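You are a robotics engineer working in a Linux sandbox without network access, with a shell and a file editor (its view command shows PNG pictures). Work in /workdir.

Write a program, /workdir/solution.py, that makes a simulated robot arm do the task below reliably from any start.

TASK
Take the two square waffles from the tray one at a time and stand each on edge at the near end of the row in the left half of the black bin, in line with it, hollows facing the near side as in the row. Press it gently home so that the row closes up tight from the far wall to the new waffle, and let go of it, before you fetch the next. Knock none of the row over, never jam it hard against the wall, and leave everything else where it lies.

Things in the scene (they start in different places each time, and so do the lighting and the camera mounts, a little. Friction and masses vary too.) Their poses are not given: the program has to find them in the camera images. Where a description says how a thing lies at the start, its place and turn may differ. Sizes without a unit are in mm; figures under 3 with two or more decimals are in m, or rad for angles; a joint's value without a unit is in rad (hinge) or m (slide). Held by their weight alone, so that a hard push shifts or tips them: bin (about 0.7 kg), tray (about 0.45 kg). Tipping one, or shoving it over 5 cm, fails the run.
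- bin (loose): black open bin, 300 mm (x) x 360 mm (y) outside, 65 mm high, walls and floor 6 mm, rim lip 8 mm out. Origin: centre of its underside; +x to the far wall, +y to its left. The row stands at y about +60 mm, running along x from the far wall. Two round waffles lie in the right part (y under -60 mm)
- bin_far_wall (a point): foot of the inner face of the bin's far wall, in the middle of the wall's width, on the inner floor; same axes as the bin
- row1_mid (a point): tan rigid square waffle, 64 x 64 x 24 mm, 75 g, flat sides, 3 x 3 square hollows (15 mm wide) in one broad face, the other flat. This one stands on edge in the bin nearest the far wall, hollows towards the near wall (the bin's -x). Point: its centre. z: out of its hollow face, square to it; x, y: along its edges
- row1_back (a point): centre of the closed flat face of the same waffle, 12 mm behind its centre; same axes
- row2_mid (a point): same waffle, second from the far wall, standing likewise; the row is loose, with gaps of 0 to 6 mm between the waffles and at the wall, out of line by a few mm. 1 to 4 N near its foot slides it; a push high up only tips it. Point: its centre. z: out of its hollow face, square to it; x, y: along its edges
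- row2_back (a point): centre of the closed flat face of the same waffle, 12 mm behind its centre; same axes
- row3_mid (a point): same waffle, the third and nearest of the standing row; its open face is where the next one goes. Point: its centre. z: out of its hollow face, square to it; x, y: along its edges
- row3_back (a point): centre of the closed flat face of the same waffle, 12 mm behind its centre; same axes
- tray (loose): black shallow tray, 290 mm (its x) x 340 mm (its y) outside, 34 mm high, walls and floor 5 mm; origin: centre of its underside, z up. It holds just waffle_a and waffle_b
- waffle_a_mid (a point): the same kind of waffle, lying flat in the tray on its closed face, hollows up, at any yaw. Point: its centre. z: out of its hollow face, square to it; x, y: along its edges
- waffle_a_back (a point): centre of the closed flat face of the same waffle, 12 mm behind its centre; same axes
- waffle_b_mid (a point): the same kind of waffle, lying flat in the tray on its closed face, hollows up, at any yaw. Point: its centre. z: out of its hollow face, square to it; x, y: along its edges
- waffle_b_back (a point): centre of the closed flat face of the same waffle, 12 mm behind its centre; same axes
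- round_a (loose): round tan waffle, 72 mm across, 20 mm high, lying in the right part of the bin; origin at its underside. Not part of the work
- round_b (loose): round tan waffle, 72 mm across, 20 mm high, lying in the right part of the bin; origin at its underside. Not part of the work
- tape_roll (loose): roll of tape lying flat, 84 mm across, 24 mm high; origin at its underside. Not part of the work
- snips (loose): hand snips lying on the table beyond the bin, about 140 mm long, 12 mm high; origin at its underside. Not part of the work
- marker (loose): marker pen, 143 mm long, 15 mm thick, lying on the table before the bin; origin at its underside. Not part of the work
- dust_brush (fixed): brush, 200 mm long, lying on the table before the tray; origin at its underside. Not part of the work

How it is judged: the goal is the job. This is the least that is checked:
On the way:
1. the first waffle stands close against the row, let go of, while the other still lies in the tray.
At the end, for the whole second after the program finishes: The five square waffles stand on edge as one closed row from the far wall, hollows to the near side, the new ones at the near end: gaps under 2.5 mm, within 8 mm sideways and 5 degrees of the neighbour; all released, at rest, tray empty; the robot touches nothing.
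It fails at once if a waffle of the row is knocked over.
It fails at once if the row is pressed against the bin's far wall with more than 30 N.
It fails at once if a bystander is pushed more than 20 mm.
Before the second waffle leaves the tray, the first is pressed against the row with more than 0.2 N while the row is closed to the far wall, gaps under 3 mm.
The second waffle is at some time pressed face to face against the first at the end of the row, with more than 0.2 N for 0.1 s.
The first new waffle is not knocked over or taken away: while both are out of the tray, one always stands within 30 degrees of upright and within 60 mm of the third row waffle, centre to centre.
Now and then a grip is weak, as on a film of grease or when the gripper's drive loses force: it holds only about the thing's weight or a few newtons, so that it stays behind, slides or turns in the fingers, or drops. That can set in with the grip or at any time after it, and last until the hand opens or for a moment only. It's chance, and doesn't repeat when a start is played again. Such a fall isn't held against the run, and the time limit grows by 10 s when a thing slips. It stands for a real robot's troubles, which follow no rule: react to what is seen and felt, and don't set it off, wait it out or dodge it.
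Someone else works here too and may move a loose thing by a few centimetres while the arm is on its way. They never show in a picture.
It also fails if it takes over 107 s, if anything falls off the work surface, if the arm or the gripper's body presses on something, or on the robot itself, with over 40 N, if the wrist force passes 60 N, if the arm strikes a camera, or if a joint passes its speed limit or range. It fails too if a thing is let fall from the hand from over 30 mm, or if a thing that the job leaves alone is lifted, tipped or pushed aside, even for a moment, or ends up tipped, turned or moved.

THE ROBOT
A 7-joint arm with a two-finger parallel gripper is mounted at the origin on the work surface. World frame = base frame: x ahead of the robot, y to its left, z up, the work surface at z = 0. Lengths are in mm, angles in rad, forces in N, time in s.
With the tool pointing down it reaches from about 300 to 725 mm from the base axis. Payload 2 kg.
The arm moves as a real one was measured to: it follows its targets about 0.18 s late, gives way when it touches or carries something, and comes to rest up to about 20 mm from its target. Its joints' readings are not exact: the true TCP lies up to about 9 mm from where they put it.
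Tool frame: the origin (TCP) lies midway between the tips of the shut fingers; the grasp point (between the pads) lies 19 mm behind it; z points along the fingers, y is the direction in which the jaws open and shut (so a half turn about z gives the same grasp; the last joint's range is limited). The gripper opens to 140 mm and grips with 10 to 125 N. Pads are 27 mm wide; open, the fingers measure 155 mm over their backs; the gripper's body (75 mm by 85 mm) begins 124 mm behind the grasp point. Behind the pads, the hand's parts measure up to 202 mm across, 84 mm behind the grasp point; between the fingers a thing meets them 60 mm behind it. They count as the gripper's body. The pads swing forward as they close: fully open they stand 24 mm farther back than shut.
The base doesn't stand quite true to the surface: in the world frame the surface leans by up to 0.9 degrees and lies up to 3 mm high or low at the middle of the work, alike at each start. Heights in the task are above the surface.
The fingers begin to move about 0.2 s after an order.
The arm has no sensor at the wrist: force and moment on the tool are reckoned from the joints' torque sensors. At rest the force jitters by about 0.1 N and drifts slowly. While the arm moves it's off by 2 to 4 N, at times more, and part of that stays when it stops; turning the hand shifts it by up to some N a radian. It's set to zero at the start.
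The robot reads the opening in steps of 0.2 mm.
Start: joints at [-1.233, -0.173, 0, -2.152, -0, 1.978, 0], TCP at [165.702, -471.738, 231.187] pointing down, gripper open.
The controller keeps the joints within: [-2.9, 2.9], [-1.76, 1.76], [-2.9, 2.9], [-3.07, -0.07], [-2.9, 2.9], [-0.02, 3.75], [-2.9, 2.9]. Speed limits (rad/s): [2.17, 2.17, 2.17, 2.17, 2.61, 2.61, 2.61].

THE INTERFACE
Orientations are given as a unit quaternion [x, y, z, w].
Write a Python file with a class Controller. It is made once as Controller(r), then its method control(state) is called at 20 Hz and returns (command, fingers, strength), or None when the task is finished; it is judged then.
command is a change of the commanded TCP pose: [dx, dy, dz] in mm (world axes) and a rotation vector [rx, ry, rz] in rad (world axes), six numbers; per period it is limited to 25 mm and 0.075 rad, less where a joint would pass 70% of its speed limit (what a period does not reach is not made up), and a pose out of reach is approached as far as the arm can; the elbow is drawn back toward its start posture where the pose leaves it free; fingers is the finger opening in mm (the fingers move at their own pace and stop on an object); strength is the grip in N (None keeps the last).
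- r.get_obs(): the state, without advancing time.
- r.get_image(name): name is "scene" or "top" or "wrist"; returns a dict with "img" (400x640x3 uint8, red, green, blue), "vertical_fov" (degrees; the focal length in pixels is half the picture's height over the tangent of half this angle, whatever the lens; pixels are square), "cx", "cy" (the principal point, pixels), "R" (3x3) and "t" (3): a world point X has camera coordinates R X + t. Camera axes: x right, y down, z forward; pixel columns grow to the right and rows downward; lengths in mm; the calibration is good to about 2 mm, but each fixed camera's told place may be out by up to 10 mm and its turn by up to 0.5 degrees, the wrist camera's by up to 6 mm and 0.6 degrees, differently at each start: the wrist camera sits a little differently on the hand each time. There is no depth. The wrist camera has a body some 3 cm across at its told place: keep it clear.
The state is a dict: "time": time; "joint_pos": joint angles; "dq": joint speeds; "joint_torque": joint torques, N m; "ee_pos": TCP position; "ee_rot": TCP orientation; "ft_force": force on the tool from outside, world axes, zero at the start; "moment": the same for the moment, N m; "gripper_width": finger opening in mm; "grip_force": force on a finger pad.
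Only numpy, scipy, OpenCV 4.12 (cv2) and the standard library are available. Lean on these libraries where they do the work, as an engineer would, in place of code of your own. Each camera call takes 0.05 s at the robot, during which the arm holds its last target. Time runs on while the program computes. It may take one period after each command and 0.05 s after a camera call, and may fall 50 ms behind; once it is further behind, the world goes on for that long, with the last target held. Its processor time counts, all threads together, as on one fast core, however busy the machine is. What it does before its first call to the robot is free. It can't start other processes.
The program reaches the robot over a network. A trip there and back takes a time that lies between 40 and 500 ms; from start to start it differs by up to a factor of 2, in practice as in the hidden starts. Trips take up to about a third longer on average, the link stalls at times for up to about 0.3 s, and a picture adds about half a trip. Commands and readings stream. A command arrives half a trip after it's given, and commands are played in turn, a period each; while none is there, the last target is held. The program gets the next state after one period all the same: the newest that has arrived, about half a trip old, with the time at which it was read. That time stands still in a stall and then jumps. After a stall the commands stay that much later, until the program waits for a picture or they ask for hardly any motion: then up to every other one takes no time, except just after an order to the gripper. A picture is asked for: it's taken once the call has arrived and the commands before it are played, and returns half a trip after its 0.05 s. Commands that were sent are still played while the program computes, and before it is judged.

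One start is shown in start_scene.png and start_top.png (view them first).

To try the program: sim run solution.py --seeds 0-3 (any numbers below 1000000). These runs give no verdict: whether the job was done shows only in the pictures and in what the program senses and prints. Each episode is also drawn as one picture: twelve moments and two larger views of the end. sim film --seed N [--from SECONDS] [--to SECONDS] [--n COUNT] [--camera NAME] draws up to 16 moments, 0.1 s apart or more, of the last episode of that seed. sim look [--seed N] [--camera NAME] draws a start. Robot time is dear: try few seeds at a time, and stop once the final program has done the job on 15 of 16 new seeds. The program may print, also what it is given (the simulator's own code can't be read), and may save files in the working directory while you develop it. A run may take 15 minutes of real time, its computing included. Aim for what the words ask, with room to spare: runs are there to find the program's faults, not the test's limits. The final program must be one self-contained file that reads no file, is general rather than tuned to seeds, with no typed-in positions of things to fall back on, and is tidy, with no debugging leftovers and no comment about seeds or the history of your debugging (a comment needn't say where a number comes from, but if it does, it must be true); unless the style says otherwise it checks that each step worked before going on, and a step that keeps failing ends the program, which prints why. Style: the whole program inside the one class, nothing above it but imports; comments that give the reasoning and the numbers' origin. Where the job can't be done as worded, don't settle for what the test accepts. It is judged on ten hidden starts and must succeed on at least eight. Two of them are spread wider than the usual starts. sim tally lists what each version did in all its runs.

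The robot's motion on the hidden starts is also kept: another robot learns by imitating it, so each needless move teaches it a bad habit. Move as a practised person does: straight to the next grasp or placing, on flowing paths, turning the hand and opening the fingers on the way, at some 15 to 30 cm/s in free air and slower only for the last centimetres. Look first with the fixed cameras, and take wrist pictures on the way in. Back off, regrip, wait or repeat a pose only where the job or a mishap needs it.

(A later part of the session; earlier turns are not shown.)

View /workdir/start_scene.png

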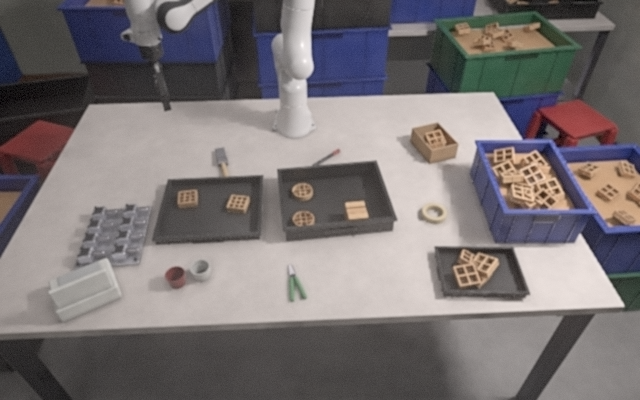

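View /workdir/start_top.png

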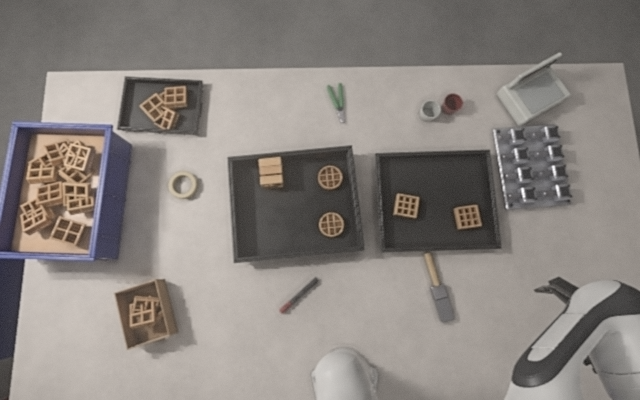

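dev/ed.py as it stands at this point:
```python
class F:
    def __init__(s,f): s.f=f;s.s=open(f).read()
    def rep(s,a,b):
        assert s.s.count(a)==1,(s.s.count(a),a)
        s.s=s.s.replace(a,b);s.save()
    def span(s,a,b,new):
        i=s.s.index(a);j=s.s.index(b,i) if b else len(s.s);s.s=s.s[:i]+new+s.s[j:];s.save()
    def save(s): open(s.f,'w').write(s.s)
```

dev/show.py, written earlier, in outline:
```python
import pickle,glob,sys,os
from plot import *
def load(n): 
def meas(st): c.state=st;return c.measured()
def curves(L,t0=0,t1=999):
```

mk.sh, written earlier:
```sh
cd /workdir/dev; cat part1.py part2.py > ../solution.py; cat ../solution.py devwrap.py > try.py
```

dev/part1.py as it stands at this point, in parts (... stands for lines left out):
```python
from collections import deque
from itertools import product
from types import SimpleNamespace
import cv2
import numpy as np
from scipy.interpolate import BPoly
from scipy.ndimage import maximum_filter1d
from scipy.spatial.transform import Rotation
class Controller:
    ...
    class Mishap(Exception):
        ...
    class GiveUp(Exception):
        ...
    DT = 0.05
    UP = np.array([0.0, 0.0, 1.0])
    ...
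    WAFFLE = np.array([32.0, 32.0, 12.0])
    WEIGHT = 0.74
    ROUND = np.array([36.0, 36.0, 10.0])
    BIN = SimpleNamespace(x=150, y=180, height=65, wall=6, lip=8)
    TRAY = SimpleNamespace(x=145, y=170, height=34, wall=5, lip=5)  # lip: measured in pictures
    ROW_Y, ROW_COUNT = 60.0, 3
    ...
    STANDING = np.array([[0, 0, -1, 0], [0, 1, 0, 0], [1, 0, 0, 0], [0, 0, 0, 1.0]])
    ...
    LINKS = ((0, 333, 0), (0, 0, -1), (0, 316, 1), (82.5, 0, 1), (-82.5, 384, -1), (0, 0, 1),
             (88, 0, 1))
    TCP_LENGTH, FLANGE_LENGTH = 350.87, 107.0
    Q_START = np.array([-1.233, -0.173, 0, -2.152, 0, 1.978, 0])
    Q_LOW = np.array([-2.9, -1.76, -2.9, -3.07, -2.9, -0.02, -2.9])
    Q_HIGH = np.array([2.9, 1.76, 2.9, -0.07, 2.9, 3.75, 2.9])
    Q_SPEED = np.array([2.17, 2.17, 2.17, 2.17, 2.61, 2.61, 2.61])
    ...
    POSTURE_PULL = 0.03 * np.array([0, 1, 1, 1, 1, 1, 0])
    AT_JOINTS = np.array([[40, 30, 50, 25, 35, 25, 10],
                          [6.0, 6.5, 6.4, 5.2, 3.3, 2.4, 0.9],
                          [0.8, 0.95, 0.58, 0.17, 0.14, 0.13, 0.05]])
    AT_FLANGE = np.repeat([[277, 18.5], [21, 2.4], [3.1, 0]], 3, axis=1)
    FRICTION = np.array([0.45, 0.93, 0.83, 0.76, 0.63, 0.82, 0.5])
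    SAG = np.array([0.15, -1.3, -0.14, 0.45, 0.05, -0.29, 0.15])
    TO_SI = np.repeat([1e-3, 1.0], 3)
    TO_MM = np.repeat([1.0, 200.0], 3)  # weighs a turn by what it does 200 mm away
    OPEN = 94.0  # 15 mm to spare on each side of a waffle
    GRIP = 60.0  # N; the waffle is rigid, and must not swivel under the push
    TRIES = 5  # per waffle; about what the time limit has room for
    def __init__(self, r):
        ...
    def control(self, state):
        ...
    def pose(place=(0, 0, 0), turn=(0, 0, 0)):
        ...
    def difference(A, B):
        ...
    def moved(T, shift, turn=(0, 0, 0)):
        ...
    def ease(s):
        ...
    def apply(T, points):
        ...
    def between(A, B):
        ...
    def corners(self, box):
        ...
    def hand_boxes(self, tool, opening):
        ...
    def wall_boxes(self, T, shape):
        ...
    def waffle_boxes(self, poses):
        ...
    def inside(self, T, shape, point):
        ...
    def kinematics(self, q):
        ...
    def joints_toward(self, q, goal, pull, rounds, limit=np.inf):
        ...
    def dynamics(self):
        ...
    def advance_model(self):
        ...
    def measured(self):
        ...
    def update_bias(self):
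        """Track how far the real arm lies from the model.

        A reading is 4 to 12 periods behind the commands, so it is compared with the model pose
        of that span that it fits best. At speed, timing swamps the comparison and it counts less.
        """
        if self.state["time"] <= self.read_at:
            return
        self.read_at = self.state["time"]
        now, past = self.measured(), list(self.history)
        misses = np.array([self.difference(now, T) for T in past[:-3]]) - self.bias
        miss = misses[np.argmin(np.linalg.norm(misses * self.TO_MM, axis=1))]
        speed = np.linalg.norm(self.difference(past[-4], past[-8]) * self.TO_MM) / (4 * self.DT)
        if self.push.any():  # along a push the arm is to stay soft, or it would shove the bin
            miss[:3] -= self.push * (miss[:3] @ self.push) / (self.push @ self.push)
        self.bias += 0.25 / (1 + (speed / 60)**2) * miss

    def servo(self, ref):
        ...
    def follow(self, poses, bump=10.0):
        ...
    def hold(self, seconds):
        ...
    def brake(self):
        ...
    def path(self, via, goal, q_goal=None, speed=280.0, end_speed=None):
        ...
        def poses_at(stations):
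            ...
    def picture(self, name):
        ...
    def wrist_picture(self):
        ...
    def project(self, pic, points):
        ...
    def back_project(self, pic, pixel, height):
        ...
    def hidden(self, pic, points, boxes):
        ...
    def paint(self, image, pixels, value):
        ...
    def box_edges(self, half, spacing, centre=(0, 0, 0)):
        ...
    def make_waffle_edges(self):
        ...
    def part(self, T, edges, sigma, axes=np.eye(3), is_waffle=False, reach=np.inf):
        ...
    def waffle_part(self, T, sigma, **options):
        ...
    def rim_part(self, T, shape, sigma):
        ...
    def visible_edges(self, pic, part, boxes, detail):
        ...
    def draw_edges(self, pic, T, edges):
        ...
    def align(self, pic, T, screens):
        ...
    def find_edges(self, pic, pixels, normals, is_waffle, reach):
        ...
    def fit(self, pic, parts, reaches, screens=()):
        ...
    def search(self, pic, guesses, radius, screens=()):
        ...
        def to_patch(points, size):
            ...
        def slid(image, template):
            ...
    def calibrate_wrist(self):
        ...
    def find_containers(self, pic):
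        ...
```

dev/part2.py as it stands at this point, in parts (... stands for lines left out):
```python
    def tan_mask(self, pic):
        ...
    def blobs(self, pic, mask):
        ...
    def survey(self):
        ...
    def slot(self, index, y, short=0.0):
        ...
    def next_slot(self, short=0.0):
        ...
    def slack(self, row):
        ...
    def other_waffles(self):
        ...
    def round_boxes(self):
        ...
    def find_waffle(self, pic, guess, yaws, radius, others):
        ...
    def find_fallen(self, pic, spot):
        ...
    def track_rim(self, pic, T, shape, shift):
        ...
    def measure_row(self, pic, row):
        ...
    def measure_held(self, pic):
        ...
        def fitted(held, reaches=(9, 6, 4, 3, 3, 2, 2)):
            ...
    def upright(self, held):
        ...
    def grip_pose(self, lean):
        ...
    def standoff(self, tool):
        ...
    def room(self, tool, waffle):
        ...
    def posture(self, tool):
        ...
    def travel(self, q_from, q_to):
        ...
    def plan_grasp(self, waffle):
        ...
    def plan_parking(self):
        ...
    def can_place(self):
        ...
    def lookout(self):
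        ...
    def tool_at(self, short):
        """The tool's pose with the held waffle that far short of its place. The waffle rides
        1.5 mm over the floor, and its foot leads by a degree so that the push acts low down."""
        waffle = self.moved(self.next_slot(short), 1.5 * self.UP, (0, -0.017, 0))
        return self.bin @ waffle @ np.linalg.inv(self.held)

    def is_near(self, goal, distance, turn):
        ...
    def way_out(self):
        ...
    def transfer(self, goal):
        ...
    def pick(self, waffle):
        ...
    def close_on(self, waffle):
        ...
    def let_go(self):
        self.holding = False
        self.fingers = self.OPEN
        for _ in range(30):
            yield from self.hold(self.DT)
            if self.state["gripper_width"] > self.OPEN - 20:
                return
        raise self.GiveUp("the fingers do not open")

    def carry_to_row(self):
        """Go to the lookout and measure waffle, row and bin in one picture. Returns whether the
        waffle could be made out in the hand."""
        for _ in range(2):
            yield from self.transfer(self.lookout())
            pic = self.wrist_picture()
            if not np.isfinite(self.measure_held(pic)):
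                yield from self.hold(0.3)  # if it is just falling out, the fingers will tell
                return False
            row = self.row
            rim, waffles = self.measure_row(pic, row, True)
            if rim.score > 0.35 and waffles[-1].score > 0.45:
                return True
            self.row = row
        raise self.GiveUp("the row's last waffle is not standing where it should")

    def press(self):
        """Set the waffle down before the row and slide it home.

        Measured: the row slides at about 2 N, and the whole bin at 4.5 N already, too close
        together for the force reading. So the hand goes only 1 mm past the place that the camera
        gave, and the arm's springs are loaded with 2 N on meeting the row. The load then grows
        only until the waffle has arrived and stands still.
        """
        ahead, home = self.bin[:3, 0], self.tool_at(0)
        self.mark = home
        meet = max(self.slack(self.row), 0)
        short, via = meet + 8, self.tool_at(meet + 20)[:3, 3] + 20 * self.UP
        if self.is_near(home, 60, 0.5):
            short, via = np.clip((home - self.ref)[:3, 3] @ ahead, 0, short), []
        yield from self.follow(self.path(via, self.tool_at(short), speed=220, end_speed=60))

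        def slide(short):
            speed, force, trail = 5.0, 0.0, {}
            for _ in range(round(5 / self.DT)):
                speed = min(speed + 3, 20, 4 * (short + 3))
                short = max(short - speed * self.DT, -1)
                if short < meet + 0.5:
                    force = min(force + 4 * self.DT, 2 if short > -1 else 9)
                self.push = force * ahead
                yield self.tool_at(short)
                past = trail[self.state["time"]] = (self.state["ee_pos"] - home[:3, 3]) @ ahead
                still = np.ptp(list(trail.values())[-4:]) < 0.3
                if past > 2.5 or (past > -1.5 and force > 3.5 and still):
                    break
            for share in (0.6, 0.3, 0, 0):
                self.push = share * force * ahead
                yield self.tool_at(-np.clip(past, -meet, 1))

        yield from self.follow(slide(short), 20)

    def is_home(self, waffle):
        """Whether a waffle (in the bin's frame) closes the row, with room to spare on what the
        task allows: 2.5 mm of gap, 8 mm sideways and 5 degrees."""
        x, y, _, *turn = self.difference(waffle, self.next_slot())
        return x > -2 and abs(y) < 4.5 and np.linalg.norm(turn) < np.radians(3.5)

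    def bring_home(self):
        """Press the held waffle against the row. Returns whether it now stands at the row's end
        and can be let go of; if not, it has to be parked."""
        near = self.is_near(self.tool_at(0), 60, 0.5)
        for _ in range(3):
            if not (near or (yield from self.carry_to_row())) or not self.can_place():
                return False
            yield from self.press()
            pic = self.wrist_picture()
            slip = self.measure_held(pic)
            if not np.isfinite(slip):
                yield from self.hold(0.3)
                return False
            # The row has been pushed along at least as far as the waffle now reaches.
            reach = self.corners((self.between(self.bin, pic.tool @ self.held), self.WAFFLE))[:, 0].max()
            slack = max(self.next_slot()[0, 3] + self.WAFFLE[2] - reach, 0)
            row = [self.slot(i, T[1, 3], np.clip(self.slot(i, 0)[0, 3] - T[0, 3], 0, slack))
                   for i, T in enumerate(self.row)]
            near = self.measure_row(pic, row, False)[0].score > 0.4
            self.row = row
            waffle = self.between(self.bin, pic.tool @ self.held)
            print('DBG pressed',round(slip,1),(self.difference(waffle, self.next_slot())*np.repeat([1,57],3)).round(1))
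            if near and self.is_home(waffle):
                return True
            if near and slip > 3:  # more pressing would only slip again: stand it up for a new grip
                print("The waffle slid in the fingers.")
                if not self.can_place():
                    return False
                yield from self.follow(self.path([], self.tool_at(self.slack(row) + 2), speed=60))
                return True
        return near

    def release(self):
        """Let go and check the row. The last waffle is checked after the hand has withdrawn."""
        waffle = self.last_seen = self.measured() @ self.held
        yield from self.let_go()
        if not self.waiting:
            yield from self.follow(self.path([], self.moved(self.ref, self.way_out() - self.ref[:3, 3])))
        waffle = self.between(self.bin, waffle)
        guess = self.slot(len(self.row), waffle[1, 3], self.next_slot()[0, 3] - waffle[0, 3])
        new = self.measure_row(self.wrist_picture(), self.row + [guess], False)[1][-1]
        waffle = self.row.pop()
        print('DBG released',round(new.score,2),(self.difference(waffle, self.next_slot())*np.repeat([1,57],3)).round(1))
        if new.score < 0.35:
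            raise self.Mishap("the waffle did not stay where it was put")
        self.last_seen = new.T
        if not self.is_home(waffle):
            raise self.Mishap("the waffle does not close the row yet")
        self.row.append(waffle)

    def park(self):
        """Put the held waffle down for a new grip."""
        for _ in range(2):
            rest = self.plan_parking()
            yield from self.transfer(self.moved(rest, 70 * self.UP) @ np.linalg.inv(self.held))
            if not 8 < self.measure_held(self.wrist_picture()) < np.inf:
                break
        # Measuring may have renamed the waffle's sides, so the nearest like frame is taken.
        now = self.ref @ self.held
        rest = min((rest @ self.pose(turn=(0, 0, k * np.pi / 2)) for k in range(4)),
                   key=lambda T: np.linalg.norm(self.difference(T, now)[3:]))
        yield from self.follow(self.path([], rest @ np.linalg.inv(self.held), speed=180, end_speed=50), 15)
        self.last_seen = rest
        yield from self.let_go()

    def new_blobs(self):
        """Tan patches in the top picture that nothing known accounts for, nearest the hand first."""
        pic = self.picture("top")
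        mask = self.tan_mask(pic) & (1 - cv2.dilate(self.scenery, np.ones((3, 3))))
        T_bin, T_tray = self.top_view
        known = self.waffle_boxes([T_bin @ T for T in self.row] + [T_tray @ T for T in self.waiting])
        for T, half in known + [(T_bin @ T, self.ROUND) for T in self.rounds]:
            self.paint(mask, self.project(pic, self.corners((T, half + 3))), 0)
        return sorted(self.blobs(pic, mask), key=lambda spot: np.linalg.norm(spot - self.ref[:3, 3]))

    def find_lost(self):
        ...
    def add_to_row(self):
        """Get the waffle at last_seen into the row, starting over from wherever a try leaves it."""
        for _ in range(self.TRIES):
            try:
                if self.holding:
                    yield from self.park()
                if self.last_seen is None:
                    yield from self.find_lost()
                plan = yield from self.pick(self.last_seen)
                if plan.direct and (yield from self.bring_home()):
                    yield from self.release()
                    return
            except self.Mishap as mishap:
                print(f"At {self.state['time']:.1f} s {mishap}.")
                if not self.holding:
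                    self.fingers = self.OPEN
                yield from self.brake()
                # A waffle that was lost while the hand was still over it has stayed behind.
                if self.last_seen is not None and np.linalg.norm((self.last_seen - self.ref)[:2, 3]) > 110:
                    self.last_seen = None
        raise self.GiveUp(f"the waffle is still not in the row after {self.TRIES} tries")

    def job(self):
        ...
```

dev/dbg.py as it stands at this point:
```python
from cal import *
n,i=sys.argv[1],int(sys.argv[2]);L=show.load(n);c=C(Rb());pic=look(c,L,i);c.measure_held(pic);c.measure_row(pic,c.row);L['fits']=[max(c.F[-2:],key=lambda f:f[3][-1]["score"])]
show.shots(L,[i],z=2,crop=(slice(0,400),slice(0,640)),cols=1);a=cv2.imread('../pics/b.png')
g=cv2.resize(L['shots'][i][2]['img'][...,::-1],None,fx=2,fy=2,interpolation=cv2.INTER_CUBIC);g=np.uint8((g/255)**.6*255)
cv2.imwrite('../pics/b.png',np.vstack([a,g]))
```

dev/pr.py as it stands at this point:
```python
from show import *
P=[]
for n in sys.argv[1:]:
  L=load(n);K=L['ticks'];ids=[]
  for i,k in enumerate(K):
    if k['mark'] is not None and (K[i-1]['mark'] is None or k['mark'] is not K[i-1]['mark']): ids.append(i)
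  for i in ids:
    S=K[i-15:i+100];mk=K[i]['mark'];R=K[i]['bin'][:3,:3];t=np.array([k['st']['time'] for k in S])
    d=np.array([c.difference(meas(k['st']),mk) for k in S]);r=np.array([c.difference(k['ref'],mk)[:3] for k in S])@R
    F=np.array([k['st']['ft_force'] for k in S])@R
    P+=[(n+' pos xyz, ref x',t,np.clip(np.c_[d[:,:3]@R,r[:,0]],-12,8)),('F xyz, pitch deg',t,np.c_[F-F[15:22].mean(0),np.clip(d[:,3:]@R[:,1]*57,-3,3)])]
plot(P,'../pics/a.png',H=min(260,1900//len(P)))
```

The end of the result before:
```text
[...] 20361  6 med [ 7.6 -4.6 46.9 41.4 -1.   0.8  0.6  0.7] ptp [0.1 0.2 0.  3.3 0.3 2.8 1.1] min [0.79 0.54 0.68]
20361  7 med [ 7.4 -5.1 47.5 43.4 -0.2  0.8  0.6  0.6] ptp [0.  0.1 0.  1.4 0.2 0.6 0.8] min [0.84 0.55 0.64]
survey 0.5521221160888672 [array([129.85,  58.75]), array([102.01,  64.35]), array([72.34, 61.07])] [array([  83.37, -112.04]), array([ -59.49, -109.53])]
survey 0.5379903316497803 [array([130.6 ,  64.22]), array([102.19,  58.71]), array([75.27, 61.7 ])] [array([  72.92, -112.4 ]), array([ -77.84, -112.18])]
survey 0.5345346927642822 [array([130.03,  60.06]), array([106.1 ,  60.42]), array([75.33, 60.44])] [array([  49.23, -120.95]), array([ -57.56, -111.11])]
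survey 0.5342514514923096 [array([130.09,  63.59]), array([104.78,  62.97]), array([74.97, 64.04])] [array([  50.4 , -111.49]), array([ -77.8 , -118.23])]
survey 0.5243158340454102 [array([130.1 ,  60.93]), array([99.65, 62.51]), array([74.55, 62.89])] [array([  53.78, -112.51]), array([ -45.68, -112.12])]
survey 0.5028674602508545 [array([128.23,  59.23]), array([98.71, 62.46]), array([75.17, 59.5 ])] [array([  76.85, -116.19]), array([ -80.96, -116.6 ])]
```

```bash
cd /workdir/dev; python - <<'E'
from ed import F
f=F('part1.py')
f.rep('''        if self.push.any():  # along a push the arm is to stay soft, or it would shove the bin
            miss[:3] -= self.push * (miss[:3] @ self.push) / (self.push @ self.push)
''','')
f.rep('''        if self.state["time"] <= self.read_at:
''','''        if self.state["time"] <= self.read_at or self.push.any():
''')
f.rep('''it counts less.
        """''','''it counts less.
        During a push it rests, so that the arm stays soft and does not wind up against the row.
        """''')
f=F('part2.py')
f.span("            row = self.row\n            rim, waffles","        raise self.GiveUp(\"the row's",'''            if self.measure_row(pic, self.row) >= 0.5:
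                return True
''')
f.span("    def press(","    def park(",'''    def press(self):
        """Set the waffle down before the row and slide it home. Returns whether it was felt to
        come up against the closed row. A light push stays on.

        In trials the row slid at 1 to 3 N and the whole bin at 3 to 5 N or more, so force alone
        cannot tell the wall. The hand goes to the place that the camera gave, good to about
        2 mm, and creeps on from there until it both feels resistance and has stopped.
        """
        ahead = self.bin[:3, 0]
        meet = self.slack(self.row)
        end = min(meet, 0)
        home = self.mark = self.tool_at(end)
        via = [] if self.is_near(home, 60, 0.5) else self.tool_at(meet + 20)[:3, 3] + 20 * self.UP
        yield from self.follow(self.path(via, self.tool_at(meet + 8), speed=220, end_speed=60))

        short, speed, force = meet + 8, 5.0, 0.0
        readings = {}  # by time, so that a stalled link does not look like a stalled hand
        while short > end - 10:
            speed = min(speed + 3, 20, 4 + 6 * max(short - end, 0))
            short -= speed * self.DT
            if short < meet + 0.5:
                force = min(force + 0.3, 1.5)
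            self.push = force * ahead
            yield from self.follow([self.tool_at(short)])
            readings[self.state["time"]] = (ahead @ (self.state["ee_pos"] - home[:3, 3]),
                                            -ahead @ self.state["ft_force"])
            past, felt = np.array(list(readings.values())).T
            if len(past) < 12:  # these are from before the touch: they give the force's zero
                continue
            felt, still = np.mean(felt[-2:]) - np.median(felt[4:11]), np.ptp(past[-4:]) < 0.25
            past = past[-1]
            blocked = still and (past > -2 or short < end - 4) and short < end
            if past > 6 or felt > 12 or (felt > 2 and (blocked or past > 2.5)):
                break
        print('DBG press t %.1f meet %.1f over %.1f past %.1f felt %.1f'%(self.state['time'],meet,end-short,past,felt))
        self.push = 0.7 * ahead
        return felt > 2 and past > -6

    def off_slot(self, waffle):
        """How a waffle lies against its place in the row: ahead and to the left in mm, then its
        lean toward the wall and its other misalignment in degrees."""
        x, y, _, *turn = self.difference(self.between(self.bin, waffle), self.next_slot())
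        roll, lean, yaw = np.degrees(turn)
        return x, y, lean, np.hypot(roll, yaw)

    def bring_home(self):
        """Press the held waffle against the row. Returns "home", "standing" if it stands before
        the row but needs a new grip, or None if it has to be parked."""
        near = self.is_near(self.tool_at(0), 60, 0.5)
        for _ in range(3):
            if not (near or (yield from self.carry_to_row())) or not self.can_place():
                return None
            arrived = yield from self.press()
            pic = self.wrist_picture()
            slip = self.measure_held(pic)
            waffle = self.last_seen = pic.tool @ self.held
            # The row has been pushed along at least as far as the waffle now reaches.
            reach = self.corners((self.between(self.bin, waffle), self.WAFFLE))[:, 0].max()
            slack = max(self.next_slot()[0, 3] + self.WAFFLE[2] - reach, 0)
            self.close_row(slack)
            # Well inside the task's 8 mm and 5 degrees. Leaning on the row would leave a gap at the foot.
            ahead, aside, lean, askew = self.off_slot(waffle)
            print('DBG pressed',arrived,round(slip,1),np.round(self.off_slot(waffle),1))
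            if arrived and slip < 3 and ahead > -5 and abs(aside) < 4.5 and -5 < lean < 1.8 and askew < 3:
                self.close_row(0)
                return "home"
            self.push = np.zeros(3)
            if not np.isfinite(slip):
                yield from self.hold(0.3)  # if it is just falling out, the fingers will tell
                return None
            if slip >= 3:  # more pressing would only slip again
                print(f"At {self.state['time']:.1f} s the waffle slid in the fingers.")
                if not self.can_place():
                    return None
                yield from self.follow(self.path([], self.tool_at(self.slack(self.row) + 4), speed=60))
                self.last_seen = self.ref @ self.held
                return "standing"
            near = arrived  # if the row was not felt where expected, it is looked at again
        raise self.GiveUp("the row cannot be pressed closed")

    def close_row(self, slack):
        """Note that the row has been pushed together to within slack."""
        self.row = [self.slot(i, T[1, 3], np.clip(self.slot(i, 0)[0, 3] - T[0, 3], 0, slack))
                    for i, T in enumerate(self.row)]

    def release(self):
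        """Let go of the waffle at the row's end and check that it stays there."""
        before = self.last_seen
        yield from self.let_go()
        pic = self.wrist_picture()
        aligned = self.moved(before, self.align(pic, before, []))
        parts = [self.waffle_part(T, [3, 3, 3, 0.02, 0.02, 0.03]) for T in (before, aligned)]
        for part in parts:
            self.fit(pic, [part], (3, 3, 2, 2))
        part = max(parts, key=lambda part: part.score)
        ahead, aside, lean, askew = self.off_slot(part.T)
        print('DBG released',round(part.score,2),np.round(self.off_slot(part.T),1))
        if part.score < 0.5:
            raise self.Mishap("the waffle did not stay where it was put")
        self.last_seen = part.T
        if ahead < min(self.off_slot(before)[0], 0) - 3 or abs(aside) > 6 or max(abs(lean), askew) > 4:
            raise self.Mishap("the waffle shifted as it was let go")
        row = self.row + [self.slot(len(self.row), self.next_slot()[1, 3] + aside)]
        if not self.waiting:  # the first is seen again when the second is brought
            yield from self.follow(self.path([], self.moved(self.ref, self.way_out() - self.ref[:3, 3])))
            sc=self.measure_row(self.wrist_picture(), row)
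            print('DBG final',round(sc,2),np.round([self.slack(self.row[:k+1]) for k in range(len(self.row))],1),np.round([T[1,3] for T in self.row],1))
            if sc < 0.5:
                raise self.Mishap("the waffle was disturbed as the hand withdrew")
        self.row = row

''')
f.rep('''                if plan.direct and (yield from self.bring_home()):
                    yield from self.release()
                    return
''','''                outcome = (yield from self.bring_home()) if plan.direct else None
                if outcome == "home":
                    yield from self.release()
                    return
                if outcome == "standing":
                    yield from self.let_go()
''')
f.rep('''> self.OPEN - 20:
''','''> self.OPEN - 20:
                self.push = np.zeros(3)
''')
E
sh mk.sh; cd ..; sim run dev/try.py --seeds 1-4 | grep -v drawn
```

```text
seed 1: ran (28.85 s, 0.57 s of it while the program computed)
  peaks (forces smoothed over 0.04 s; joint_speed as a share of its limit): {'wrist_N': 6.41, 'joint_speed': 0.55}
  printed:
    DBG press t 12.1 meet 9.5 over 0.4 past -1.9 felt 4.9
    DBG pressed True 2.0 [-3.5 -1.6 -1.   0.6]
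    DBG released 0.6 [-4.1 -0.5 -0.4  1. ]
    DBG press t 25.1 meet -0.2 over 4.1 past -2.7 felt 5.7
    DBG pressed True 0.5 [-2.4 -1.2  0.2  0.1]
    DBG released 0.7 [-2.4  1.1  1.3  0.3]
    DBG final 0.85 [1.3 0.  1.9 0.9 0.9] [56.6 61.5 59.3 60.8 63.8]
    Done: 5 waffles stand in a closed row.
    log 21183_12209
seed 2: ran (33.33 s, 0.96 s of it while the program computed)
  peaks (forces smoothed over 0.04 s; joint_speed as a share of its limit): {'wrist_N': 7.16, 'joint_speed': 0.53}
  printed:
    DBG press t 12.7 meet 4.2 over 1.5 past -1.1 felt 5.1
    DBG pressed True 2.6 [ 1.  -0.8  0.4  0.6]
    DBG released 0.63 [-1.8 -1.8  1.   1. ]
    DBG press t 26.3 meet -3.0 over 1.7 past -0.7 felt 2.6
    DBG pressed True 2.5 [ 2.3 -1.   2.   0.5]
    DBG press t 28.7 meet 0.0 over 1.5 past 0.9 felt 2.2
    DBG pressed True 0.3 [ 0.9 -0.7 -1.2  0.1]
    DBG released 0.64 [ 0.8 -1.5  0.4  0.8]
    DBG final 0.77 [ 0.9  1.5  1.1  0.7 -2.1] [60.8 60.5 60.6 62.  62.2]
    Done: 5 waffles stand in a closed row.
    log 21205_12212
seed 3: ran (34.43 s, 0.8 s of it while the program computed)
  peaks (forces smoothed over 0.04 s; joint_speed as a share of its limit): {'wrist_N': 6.54, 'joint_speed': 0.55}
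  printed:
    DBG press t 13.8 meet 9.8 over 9.2 past 2.7 felt 5.1
    DBG pressed True 1.1 [ 4.7  0.2 -1.8  0.4]
    DBG released 0.72 [ 3.7  0.2 -2.3  0.4]
    DBG press t 29.9 meet 0.7 over 10.2 past 2.5 felt 5.8
    DBG pressed True 1.7 [3.3 0.4 1.3 0.3]
    DBG released 0.67 [3.6 0.5 0.9 0.4]
    DBG final 0.75 [-0.3  1.7  1.4  1.3  0.2] [63.3 64.4 65.6 65.7 67.3]
    Done: 5 waffles stand in a closed row.
    log 21202_12208
seed 4: ran (28.47 s, 0.53 s of it while the program computed)
  peaks (forces smoothed over 0.04 s; joint_speed as a share of its limit): {'wrist_N': 6.06, 'joint_speed': 0.54}
  printed:
    DBG press t 12.3 meet 7.3 over 0.7 past -1.8 felt 4.8
    DBG pressed True 0.6 [-2.2 -0.4 -1.7  0.7]
    DBG released 0.75 [-4.6 -1.  -0.2  0.4]
    DBG press t 24.4 meet -0.3 over 0.7 past -1.6 felt 2.3
    DBG pressed True 0.4 [-1.5 -1.3 -1.4  0. ]
    DBG released 0.81 [-0.8  1.   0.3  0.2]
    DBG final 0.75 [ 2.9  2.4  2.1  1.9 -0.4] [59.6 60.6 61.3 61.9 64. ]
    Done: 5 waffles stand in a closed row.
    log 21172_12211
4 run
```

```bash
cd /workdir/dev; sed -i 's/S=K\[i-15:i+100\]/S=K[i+12:i+110]/; s/F\[15:22\]/F[14:20]/' pr.py; python pr.py 21202 21205; cat > fin.py <<'E'
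# start and end of each run side by side, plus how far the bin moved (top camera)
from show import *
class Rb:
    def get_image(s,n): return s.d
out=[]
for n in sys.argv[1:]:
    L=load(n);c.robot=r=Rb();r.d=L['shots'][1][2];p0=c.picture('top');B,T=c.find_containers(p0)
    r.d=L['shots'][-1][2];p1=c.picture('top');D=[]
    for X,sh in((B,c.BIN),(T,c.TRAY)):
        p=c.rim_part(X,sh,[10,10,.01,1e-5,1e-5,.03]);c.fit(p1,[p],(6,4,3,2,2));D.append((c.difference(p.T,X)*[1,1,1,1,1,57])[[0,1,5]].round(1))
    print(n,'bin moved',D[0],'tray',D[1])
    w=[s for s in L['shots'] if s[0]=='wrist'][-1][2]['img'][100:330,240:440]
    a=cv2.resize(w,None,fx=2.2,fy=2.2,interpolation=cv2.INTER_CUBIC)[...,::-1].copy();cv2.putText(a,n,(2,14),0,.5,(0,0,255));out.append(a)
while len(out)%4:out.append(out[0]*0)
cv2.imwrite('../pics/b.png',np.vstack([np.hstack(out[i:i+4]) for i in range(0,len(out),4)]))
E
python fin.py 21183 21205 21202 21172
```

View /workdir/pics/a.png

View /workdir/pics/b.png

```text
21183 bin moved [ 1.5  0.4 -0.1] tray [-0.1  0.2  0. ]
21205 bin moved [ 0.1 -0.1 -0.1] tray [ 0.3  0.  -0. ]
21202 bin moved [18.3  1.6 -1.3] tray [ 0.  -0.1 -0.1]
21172 bin moved [-0.3 -0.1  0.1] tray [-0.4 -0.5  0.1]
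```

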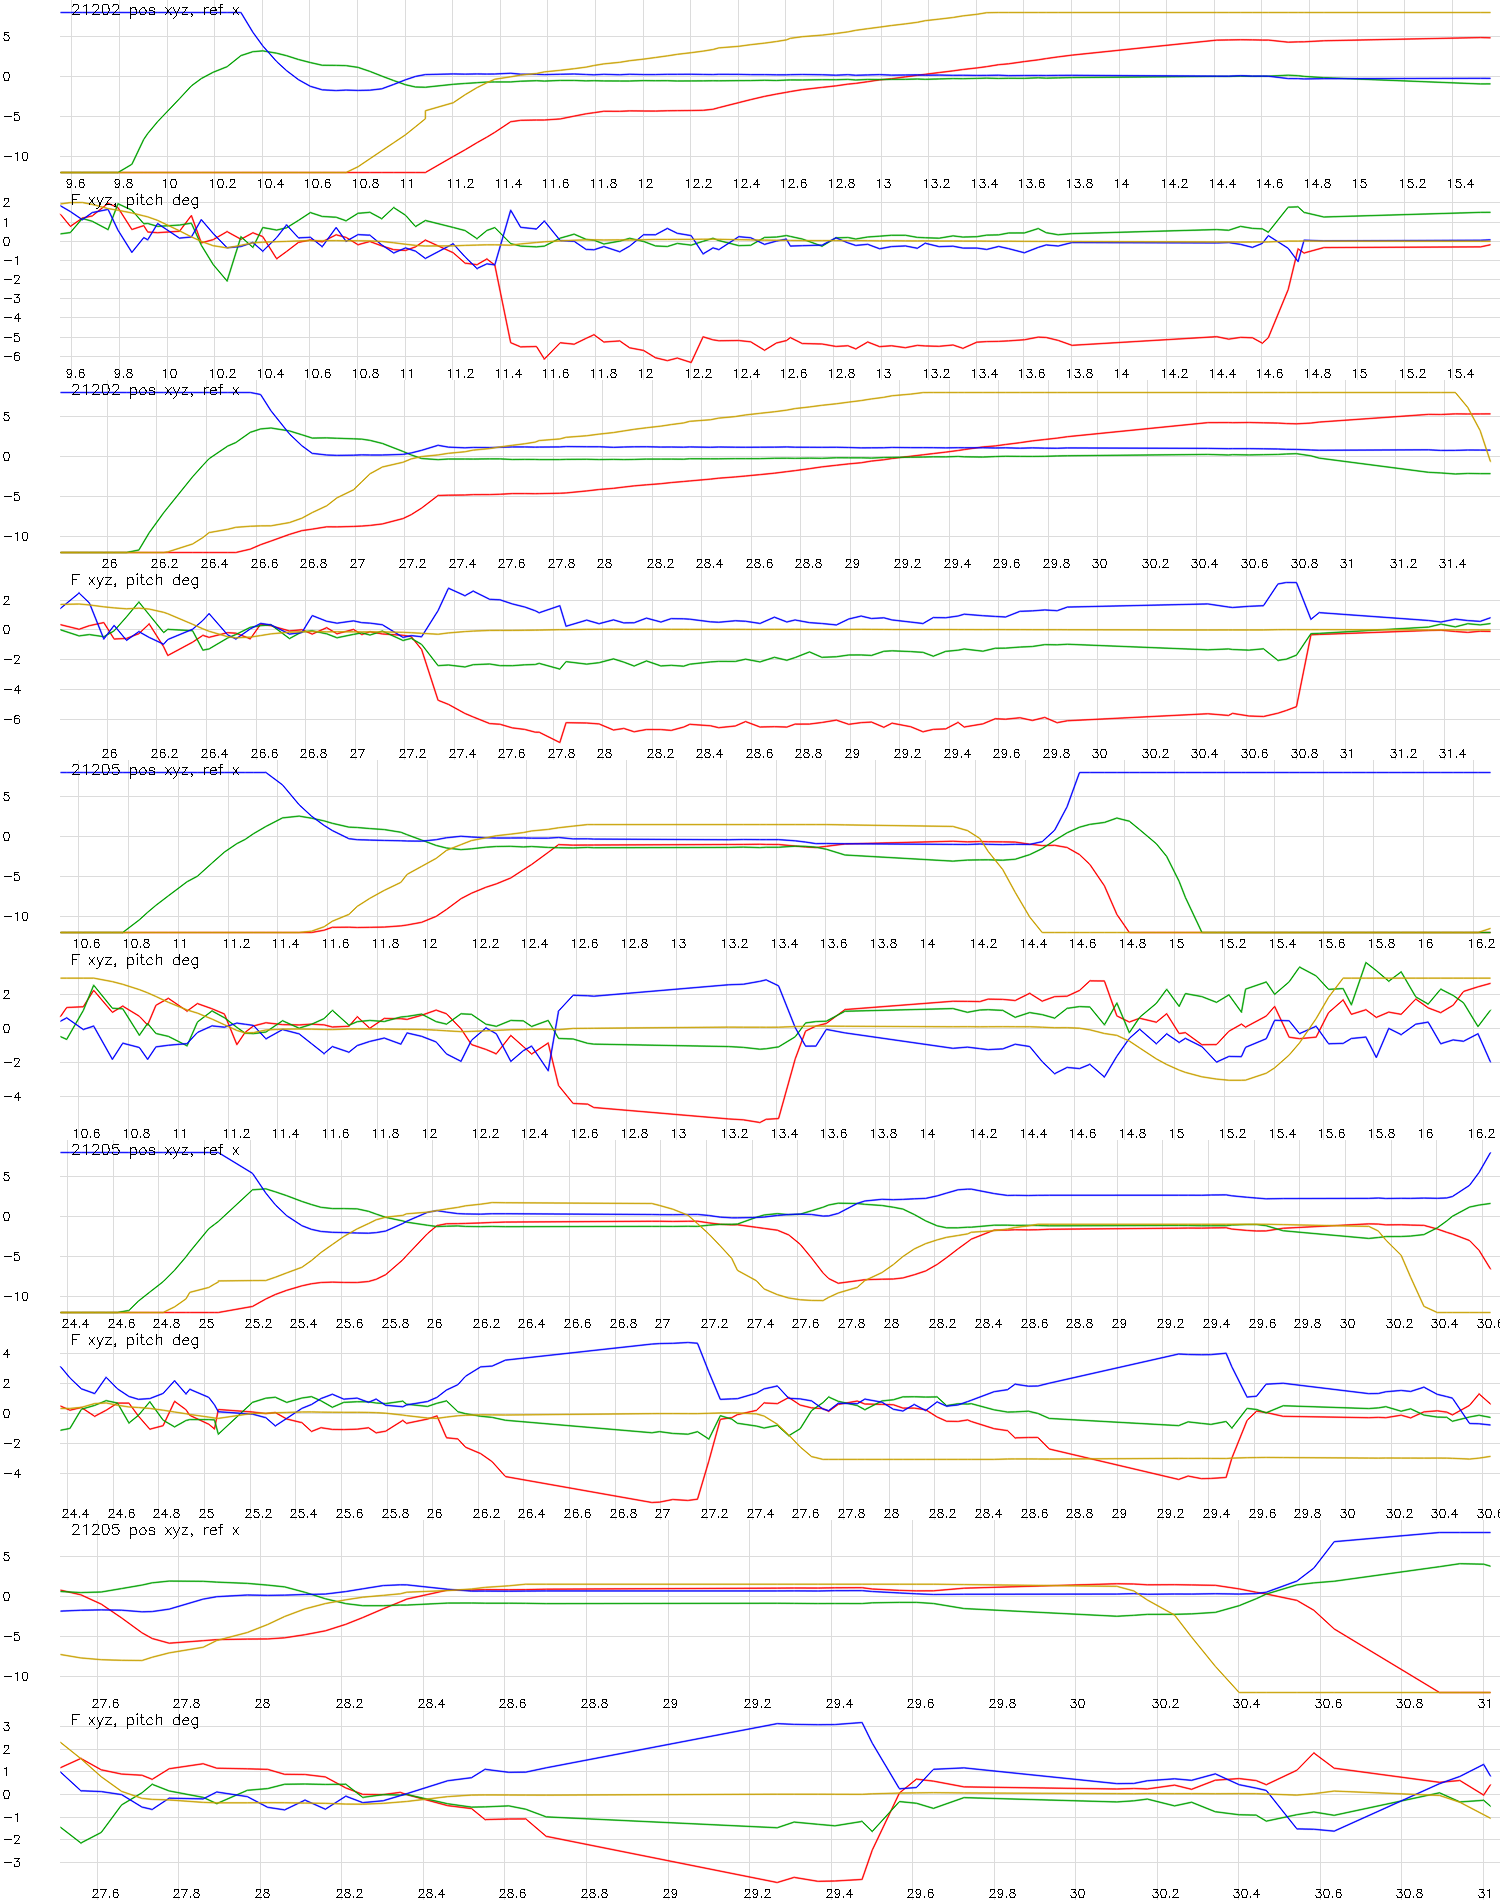

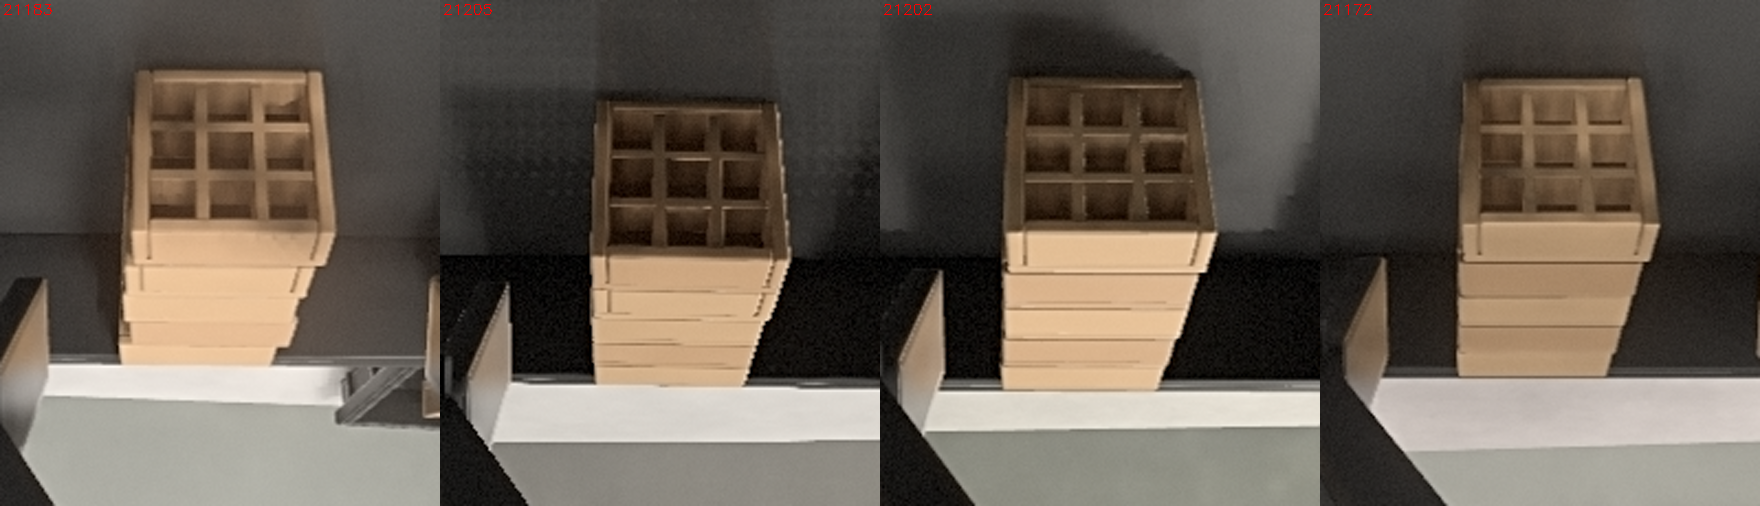

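```bash
cd /workdir/dev; python - <<'E'
from ed import F
f=F('part2.py')
f.span("        In trials the row slid","        ahead = self.bin[:3, 0]",'''        The row slides at 1 to 4 N, and in trials the whole bin slid at 3 to 6 N, so force alone
        cannot always tell the wall. The hand goes to the place that the camera gave and creeps
        on from there until it feels more than the row's friction, or feels the row and stops.
        """
''')
f.rep("            blocked = still and (past > -2 or short < end - 4) and short < end\n            if past > 6 or felt > 12 or (felt > 2 and (blocked or past > 2.5)):",
"""            blocked = felt > friction or (felt > 2 and (past > 2.5 or (still and past > -1)))
            if past > 7 or felt > 10 or (blocked and short < end):""")
f.rep("        end = min(meet, 0)\n","        end = min(meet, 0)\n        friction = 4 if meet > 3 else 2  # a row that is closed already does not slide\n")
f.rep("self.next_slot(short), 1.5 * self.UP","self.next_slot(short + 1.5), 1.5 * self.UP")
f.rep('''so that the push acts low down."""''','''so that the push acts low down.
        In trials it touched about 1.5 mm sooner than the camera said, which is allowed for."""''')
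f.rep("slip < 3 and ahead > -5 and abs(aside) < 4.5 and -5 < lean < 1.8","slip < 4 and ahead > -8 and abs(aside) < 4.5 and -5 < lean < 3")
f.rep("slip >= 3:","slip >= 4:")
f.rep("0) - 3 or abs(aside) > 6 or max(abs(lean), askew) > 4","0) - 4.5 or abs(aside) > 6 or abs(lean) > 5 or askew > 4")
f.rep("past > -6","past > -7")
E
sh mk.sh; cd ..; sim run dev/try.py --seeds 3,5-11 | grep -v drawn | tee dev/last.txt; cd dev; python fin.py $(awk '/ log /{print $2}' last.txt)
```

View /workdir/pics/b.png

```text
seed 3: ran (29.57 s, 0.78 s of it while the program computed)
  peaks (forces smoothed over 0.04 s; joint_speed as a share of its limit): {'wrist_N': 5.16, 'joint_speed': 0.55}
  printed:
    DBG press t 11.6 meet 9.6 over 0.2 past -4.3 felt 5.4
    DBG pressed True 1.0 [-4.6 -0.3 -1.7  0.5]
    DBG released 0.71 [-6.3 -0.5 -0.9  0.5]
    DBG press t 25.1 meet 0.1 over 0.3 past -3.0 felt 2.5
    DBG pressed True 0.7 [-4.6 -1.5 -1.7  0.7]
    DBG released 0.65 [-4.5 -2.1 -1.1  0.3]
    DBG final 0.77 [-0.9  1.4  0.9  0.3 -1.4] [60.1 60.8 62.  61.6 61.9]
    Done: 5 waffles stand in a closed row.
    log 21379_16696
seed 5: ran (29.72 s, 0.79 s of it while the program computed)
  peaks (forces smoothed over 0.04 s; joint_speed as a share of its limit): {'wrist_N': 5.79, 'joint_speed': 0.51}
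  printed:
    DBG press t 12.0 meet 7.2 over 0.7 past 0.4 felt 4.3
    DBG pressed True 0.3 [-1.2 -0.7 -1.2  0.3]
    DBG released 0.66 [-0.3  0.1 -0.1  0.2]
    DBG press t 25.2 meet -0.2 over 1.7 past 0.4 felt 2.4
    DBG pressed True 0.8 [-0.9 -0.4  0.1  0.4]
    DBG released 0.6 [-0.2  1.3  1.6  0.5]
    DBG final 0.74 [ 2.7  1.9  2.   1.6 -1.1] [56.7 59.3 57.2 59.3 61.1]
    Done: 5 waffles stand in a closed row.
    log 21380_16697
seed 6: ran (30.31 s, 0.68 s of it while the program computed)
  peaks (forces smoothed over 0.04 s; joint_speed as a share of its limit): {'wrist_N': 4.71, 'joint_speed': 0.53}
  printed:
    DBG press t 12.1 meet 9.5 over 0.8 past 0.4 felt 4.1
    DBG pressed True 0.9 [-1.7 -2.2 -1.5  0.4]
    DBG released 0.61 [-5.5 -2.5 -0.8  0.7]
    DBG press t 25.9 meet 1.0 over 1.3 past 0.7 felt 2.4
    DBG pressed True 0.3 [-0.7 -1.  -1.1  0.4]
    DBG released 0.82 [-2.   0.   0.1  1.3]
    DBG final 0.86 [-0.1  2.   1.9  2.1 -0.5] [56.7 61.3 57.1 58.8 61.1]
    Done: 5 waffles stand in a closed row.
    log 21388_16702
seed 7: ran (39.03 s, 1.15 s of it while the program computed)
  peaks (forces smoothed over 0.04 s; joint_speed as a share of its limit): {'wrist_N': 6.88, 'joint_speed': 0.56}
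  printed:
    DBG press t 12.3 meet 2.3 over 1.7 past -3.2 felt 3.7
    DBG pressed True 1.5 [-3.5  3.2 -2.5  0.6]
    DBG released 0.72 [-3.8  2.2  0.1  1.6]
    At 20.4 s the waffle slipped out of the fingers.
    DBG press t 29.8 meet 2.4 over 0.0 past -7.6 felt 4.3
    DBG pressed False 1.6 [-7.3 -0.2 -1.1  0.6]
    DBG press t 34.8 meet 0.7 over 2.0 past 4.1 felt 2.4
    DBG pressed True 0.8 [ 3.2 -2.5 -2.3  0.2]
    DBG released 0.68 [ 1.6 -2.3  0.9  0.7]
    DBG final 0.8 [2.2 2.1 1.8 3.7 2.4] [62.9 62.9 65.3 66.9 66.9]
    Done: 5 waffles stand in a closed row.
    log 21455_16700
seed 8: ran (32.81 s, 0.99 s of it while the program computed)
  peaks (forces smoothed over 0.04 s; joint_speed as a share of its limit): {'wrist_N': 6.82, 'joint_speed': 0.55}
  printed:
    DBG press t 12.8 meet 9.3 over 1.1 past -2.2 felt 4.3
    DBG pressed True 1.6 [-5.  -6.1 -1.3  0.9]
    DBG press t 15.0 meet 3.9 over 0.2 past -3.3 felt 5.5
    DBG pressed True 0.2 [-4.5 -1.1 -1.   0.2]
    DBG released 0.68 [-5.  -1.4 -0.1  0.5]
    DBG press t 28.5 meet -0.6 over 0.7 past -1.2 felt 2.1
    DBG pressed True 2.5 [-4.  -2.2 -1.5  0.6]
    DBG released 0.7 [-2.4 -1.9  1.   0. ]
    DBG final 0.83 [ 2.7  2.2  1.6  1.1 -1.1] [58.8 56.6 62.  60.6 60.3]
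    Done: 5 waffles stand in a closed row.
    log 21525_18187
seed 9: ran (46.28 s, 3.79 s of it while the program computed)
  peaks (forces smoothed over 0.04 s; joint_speed as a share of its limit): {'wrist_N': 13.87, 'joint_speed': 0.54}
  printed:
    DBG press t 11.5 meet 8.8 over 1.0 past 2.2 felt 2.0
    DBG pressed True 6.6 [-3.1 -0.6  6.   1. ]
    At 11.7 s the waffle slid in the fingers.
    At 13.5 s the waffle is not where it was seen.
    DBG press t 42.6 meet -0.4 over 0.7 past -4.0 felt 2.4
    DBG pressed True 4.3 [-6.7  0.7 -2.3  0.4]
    At 42.9 s the waffle slid in the fingers.
    At 44.5 s the hand ran into something.
    Stopped: the waffle is still not in the row after 5 tries
    log 21607_18190
seed 10: ran (29.32 s, 0.53 s of it while the program computed)
  peaks (forces smoothed over 0.04 s; joint_speed as a share of its limit): {'wrist_N': 6.13, 'joint_speed': 0.55}
  printed:
    DBG press t 12.6 meet 9.5 over 0.4 past -1.4 felt 5.6
    DBG pressed True 1.6 [-1.6 -1.  -0.1  0.4]
    DBG released 0.68 [-2.5 -0.6  1.1  0.4]
    DBG press t 25.2 meet 0.4 over 0.7 past -0.3 felt 2.1
    DBG pressed True 0.4 [-1.4 -0.2 -1.7  0.3]
    DBG released 0.76 [-0.9  0.9  1.4  0.4]
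    DBG final 0.83 [ 0.3  2.3  2.2  1.9 -0.4] [62.4 60.8 61.  62.9 65. ]
    Done: 5 waffles stand in a closed row.
    log 21516_18336
seed 11: ran (29.48 s, 0.84 s of it while the program computed)
  peaks (forces smoothed over 0.04 s; joint_speed as a share of its limit): {'wrist_N': 4.35, 'joint_speed': 0.54}
  printed:
    DBG press t 12.7 meet 4.4 over 3.4 past 4.6 felt 2.2
    DBG pressed True 2.1 [ 1.3 -1.4 -1.4  0.4]
    DBG released 0.57 [ 1.5 -1.4  0.1  1.7]
    DBG press t 25.6 meet 0.2 over 1.7 past 1.8 felt 2.3
    DBG pressed True 0.4 [ 0.4 -0.3 -1.1  0.3]
    DBG released 0.61 [-0.5  0.1  0.5  0.3]
    DBG final 0.74 [ 0.3 -0.1 -0.  -0.1 -2.7] [60.5 57.5 58.3 58.9 61.5]
    Done: 5 waffles stand in a closed row.
    log 21587_19476
8 run
21379_16696 bin moved [ 1.3  0.2 -0.2] tray [ 0.  -0.  -0.1]
21380_16697 bin moved [ 0.2 -0.  -0. ] tray [-0.3  0.1  0.1]
21388_16702 bin moved [ 0.8  0.1 -0.2] tray [ 0.1 -0.8 -0. ]
21455_16700 bin moved [ 2.6 -0.2 -0.2] tray [ 2.9  2.9 -1.4]
21525_18187 bin moved [ 1.2  0.6 -0.3] tray [-4.9 -5.9  0.8]
21607_18190 bin moved [ 0.5 -0.5  0.1] tray [-0.3 -5.  -0.1]
21516_18336 bin moved [ 0.2  0.  -0. ] tray [-0.3  0.9 -0.2]
21587_19476 bin moved [ 0.2 -0.  -0. ] tray [-1.1 -5.3  0.1]
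```

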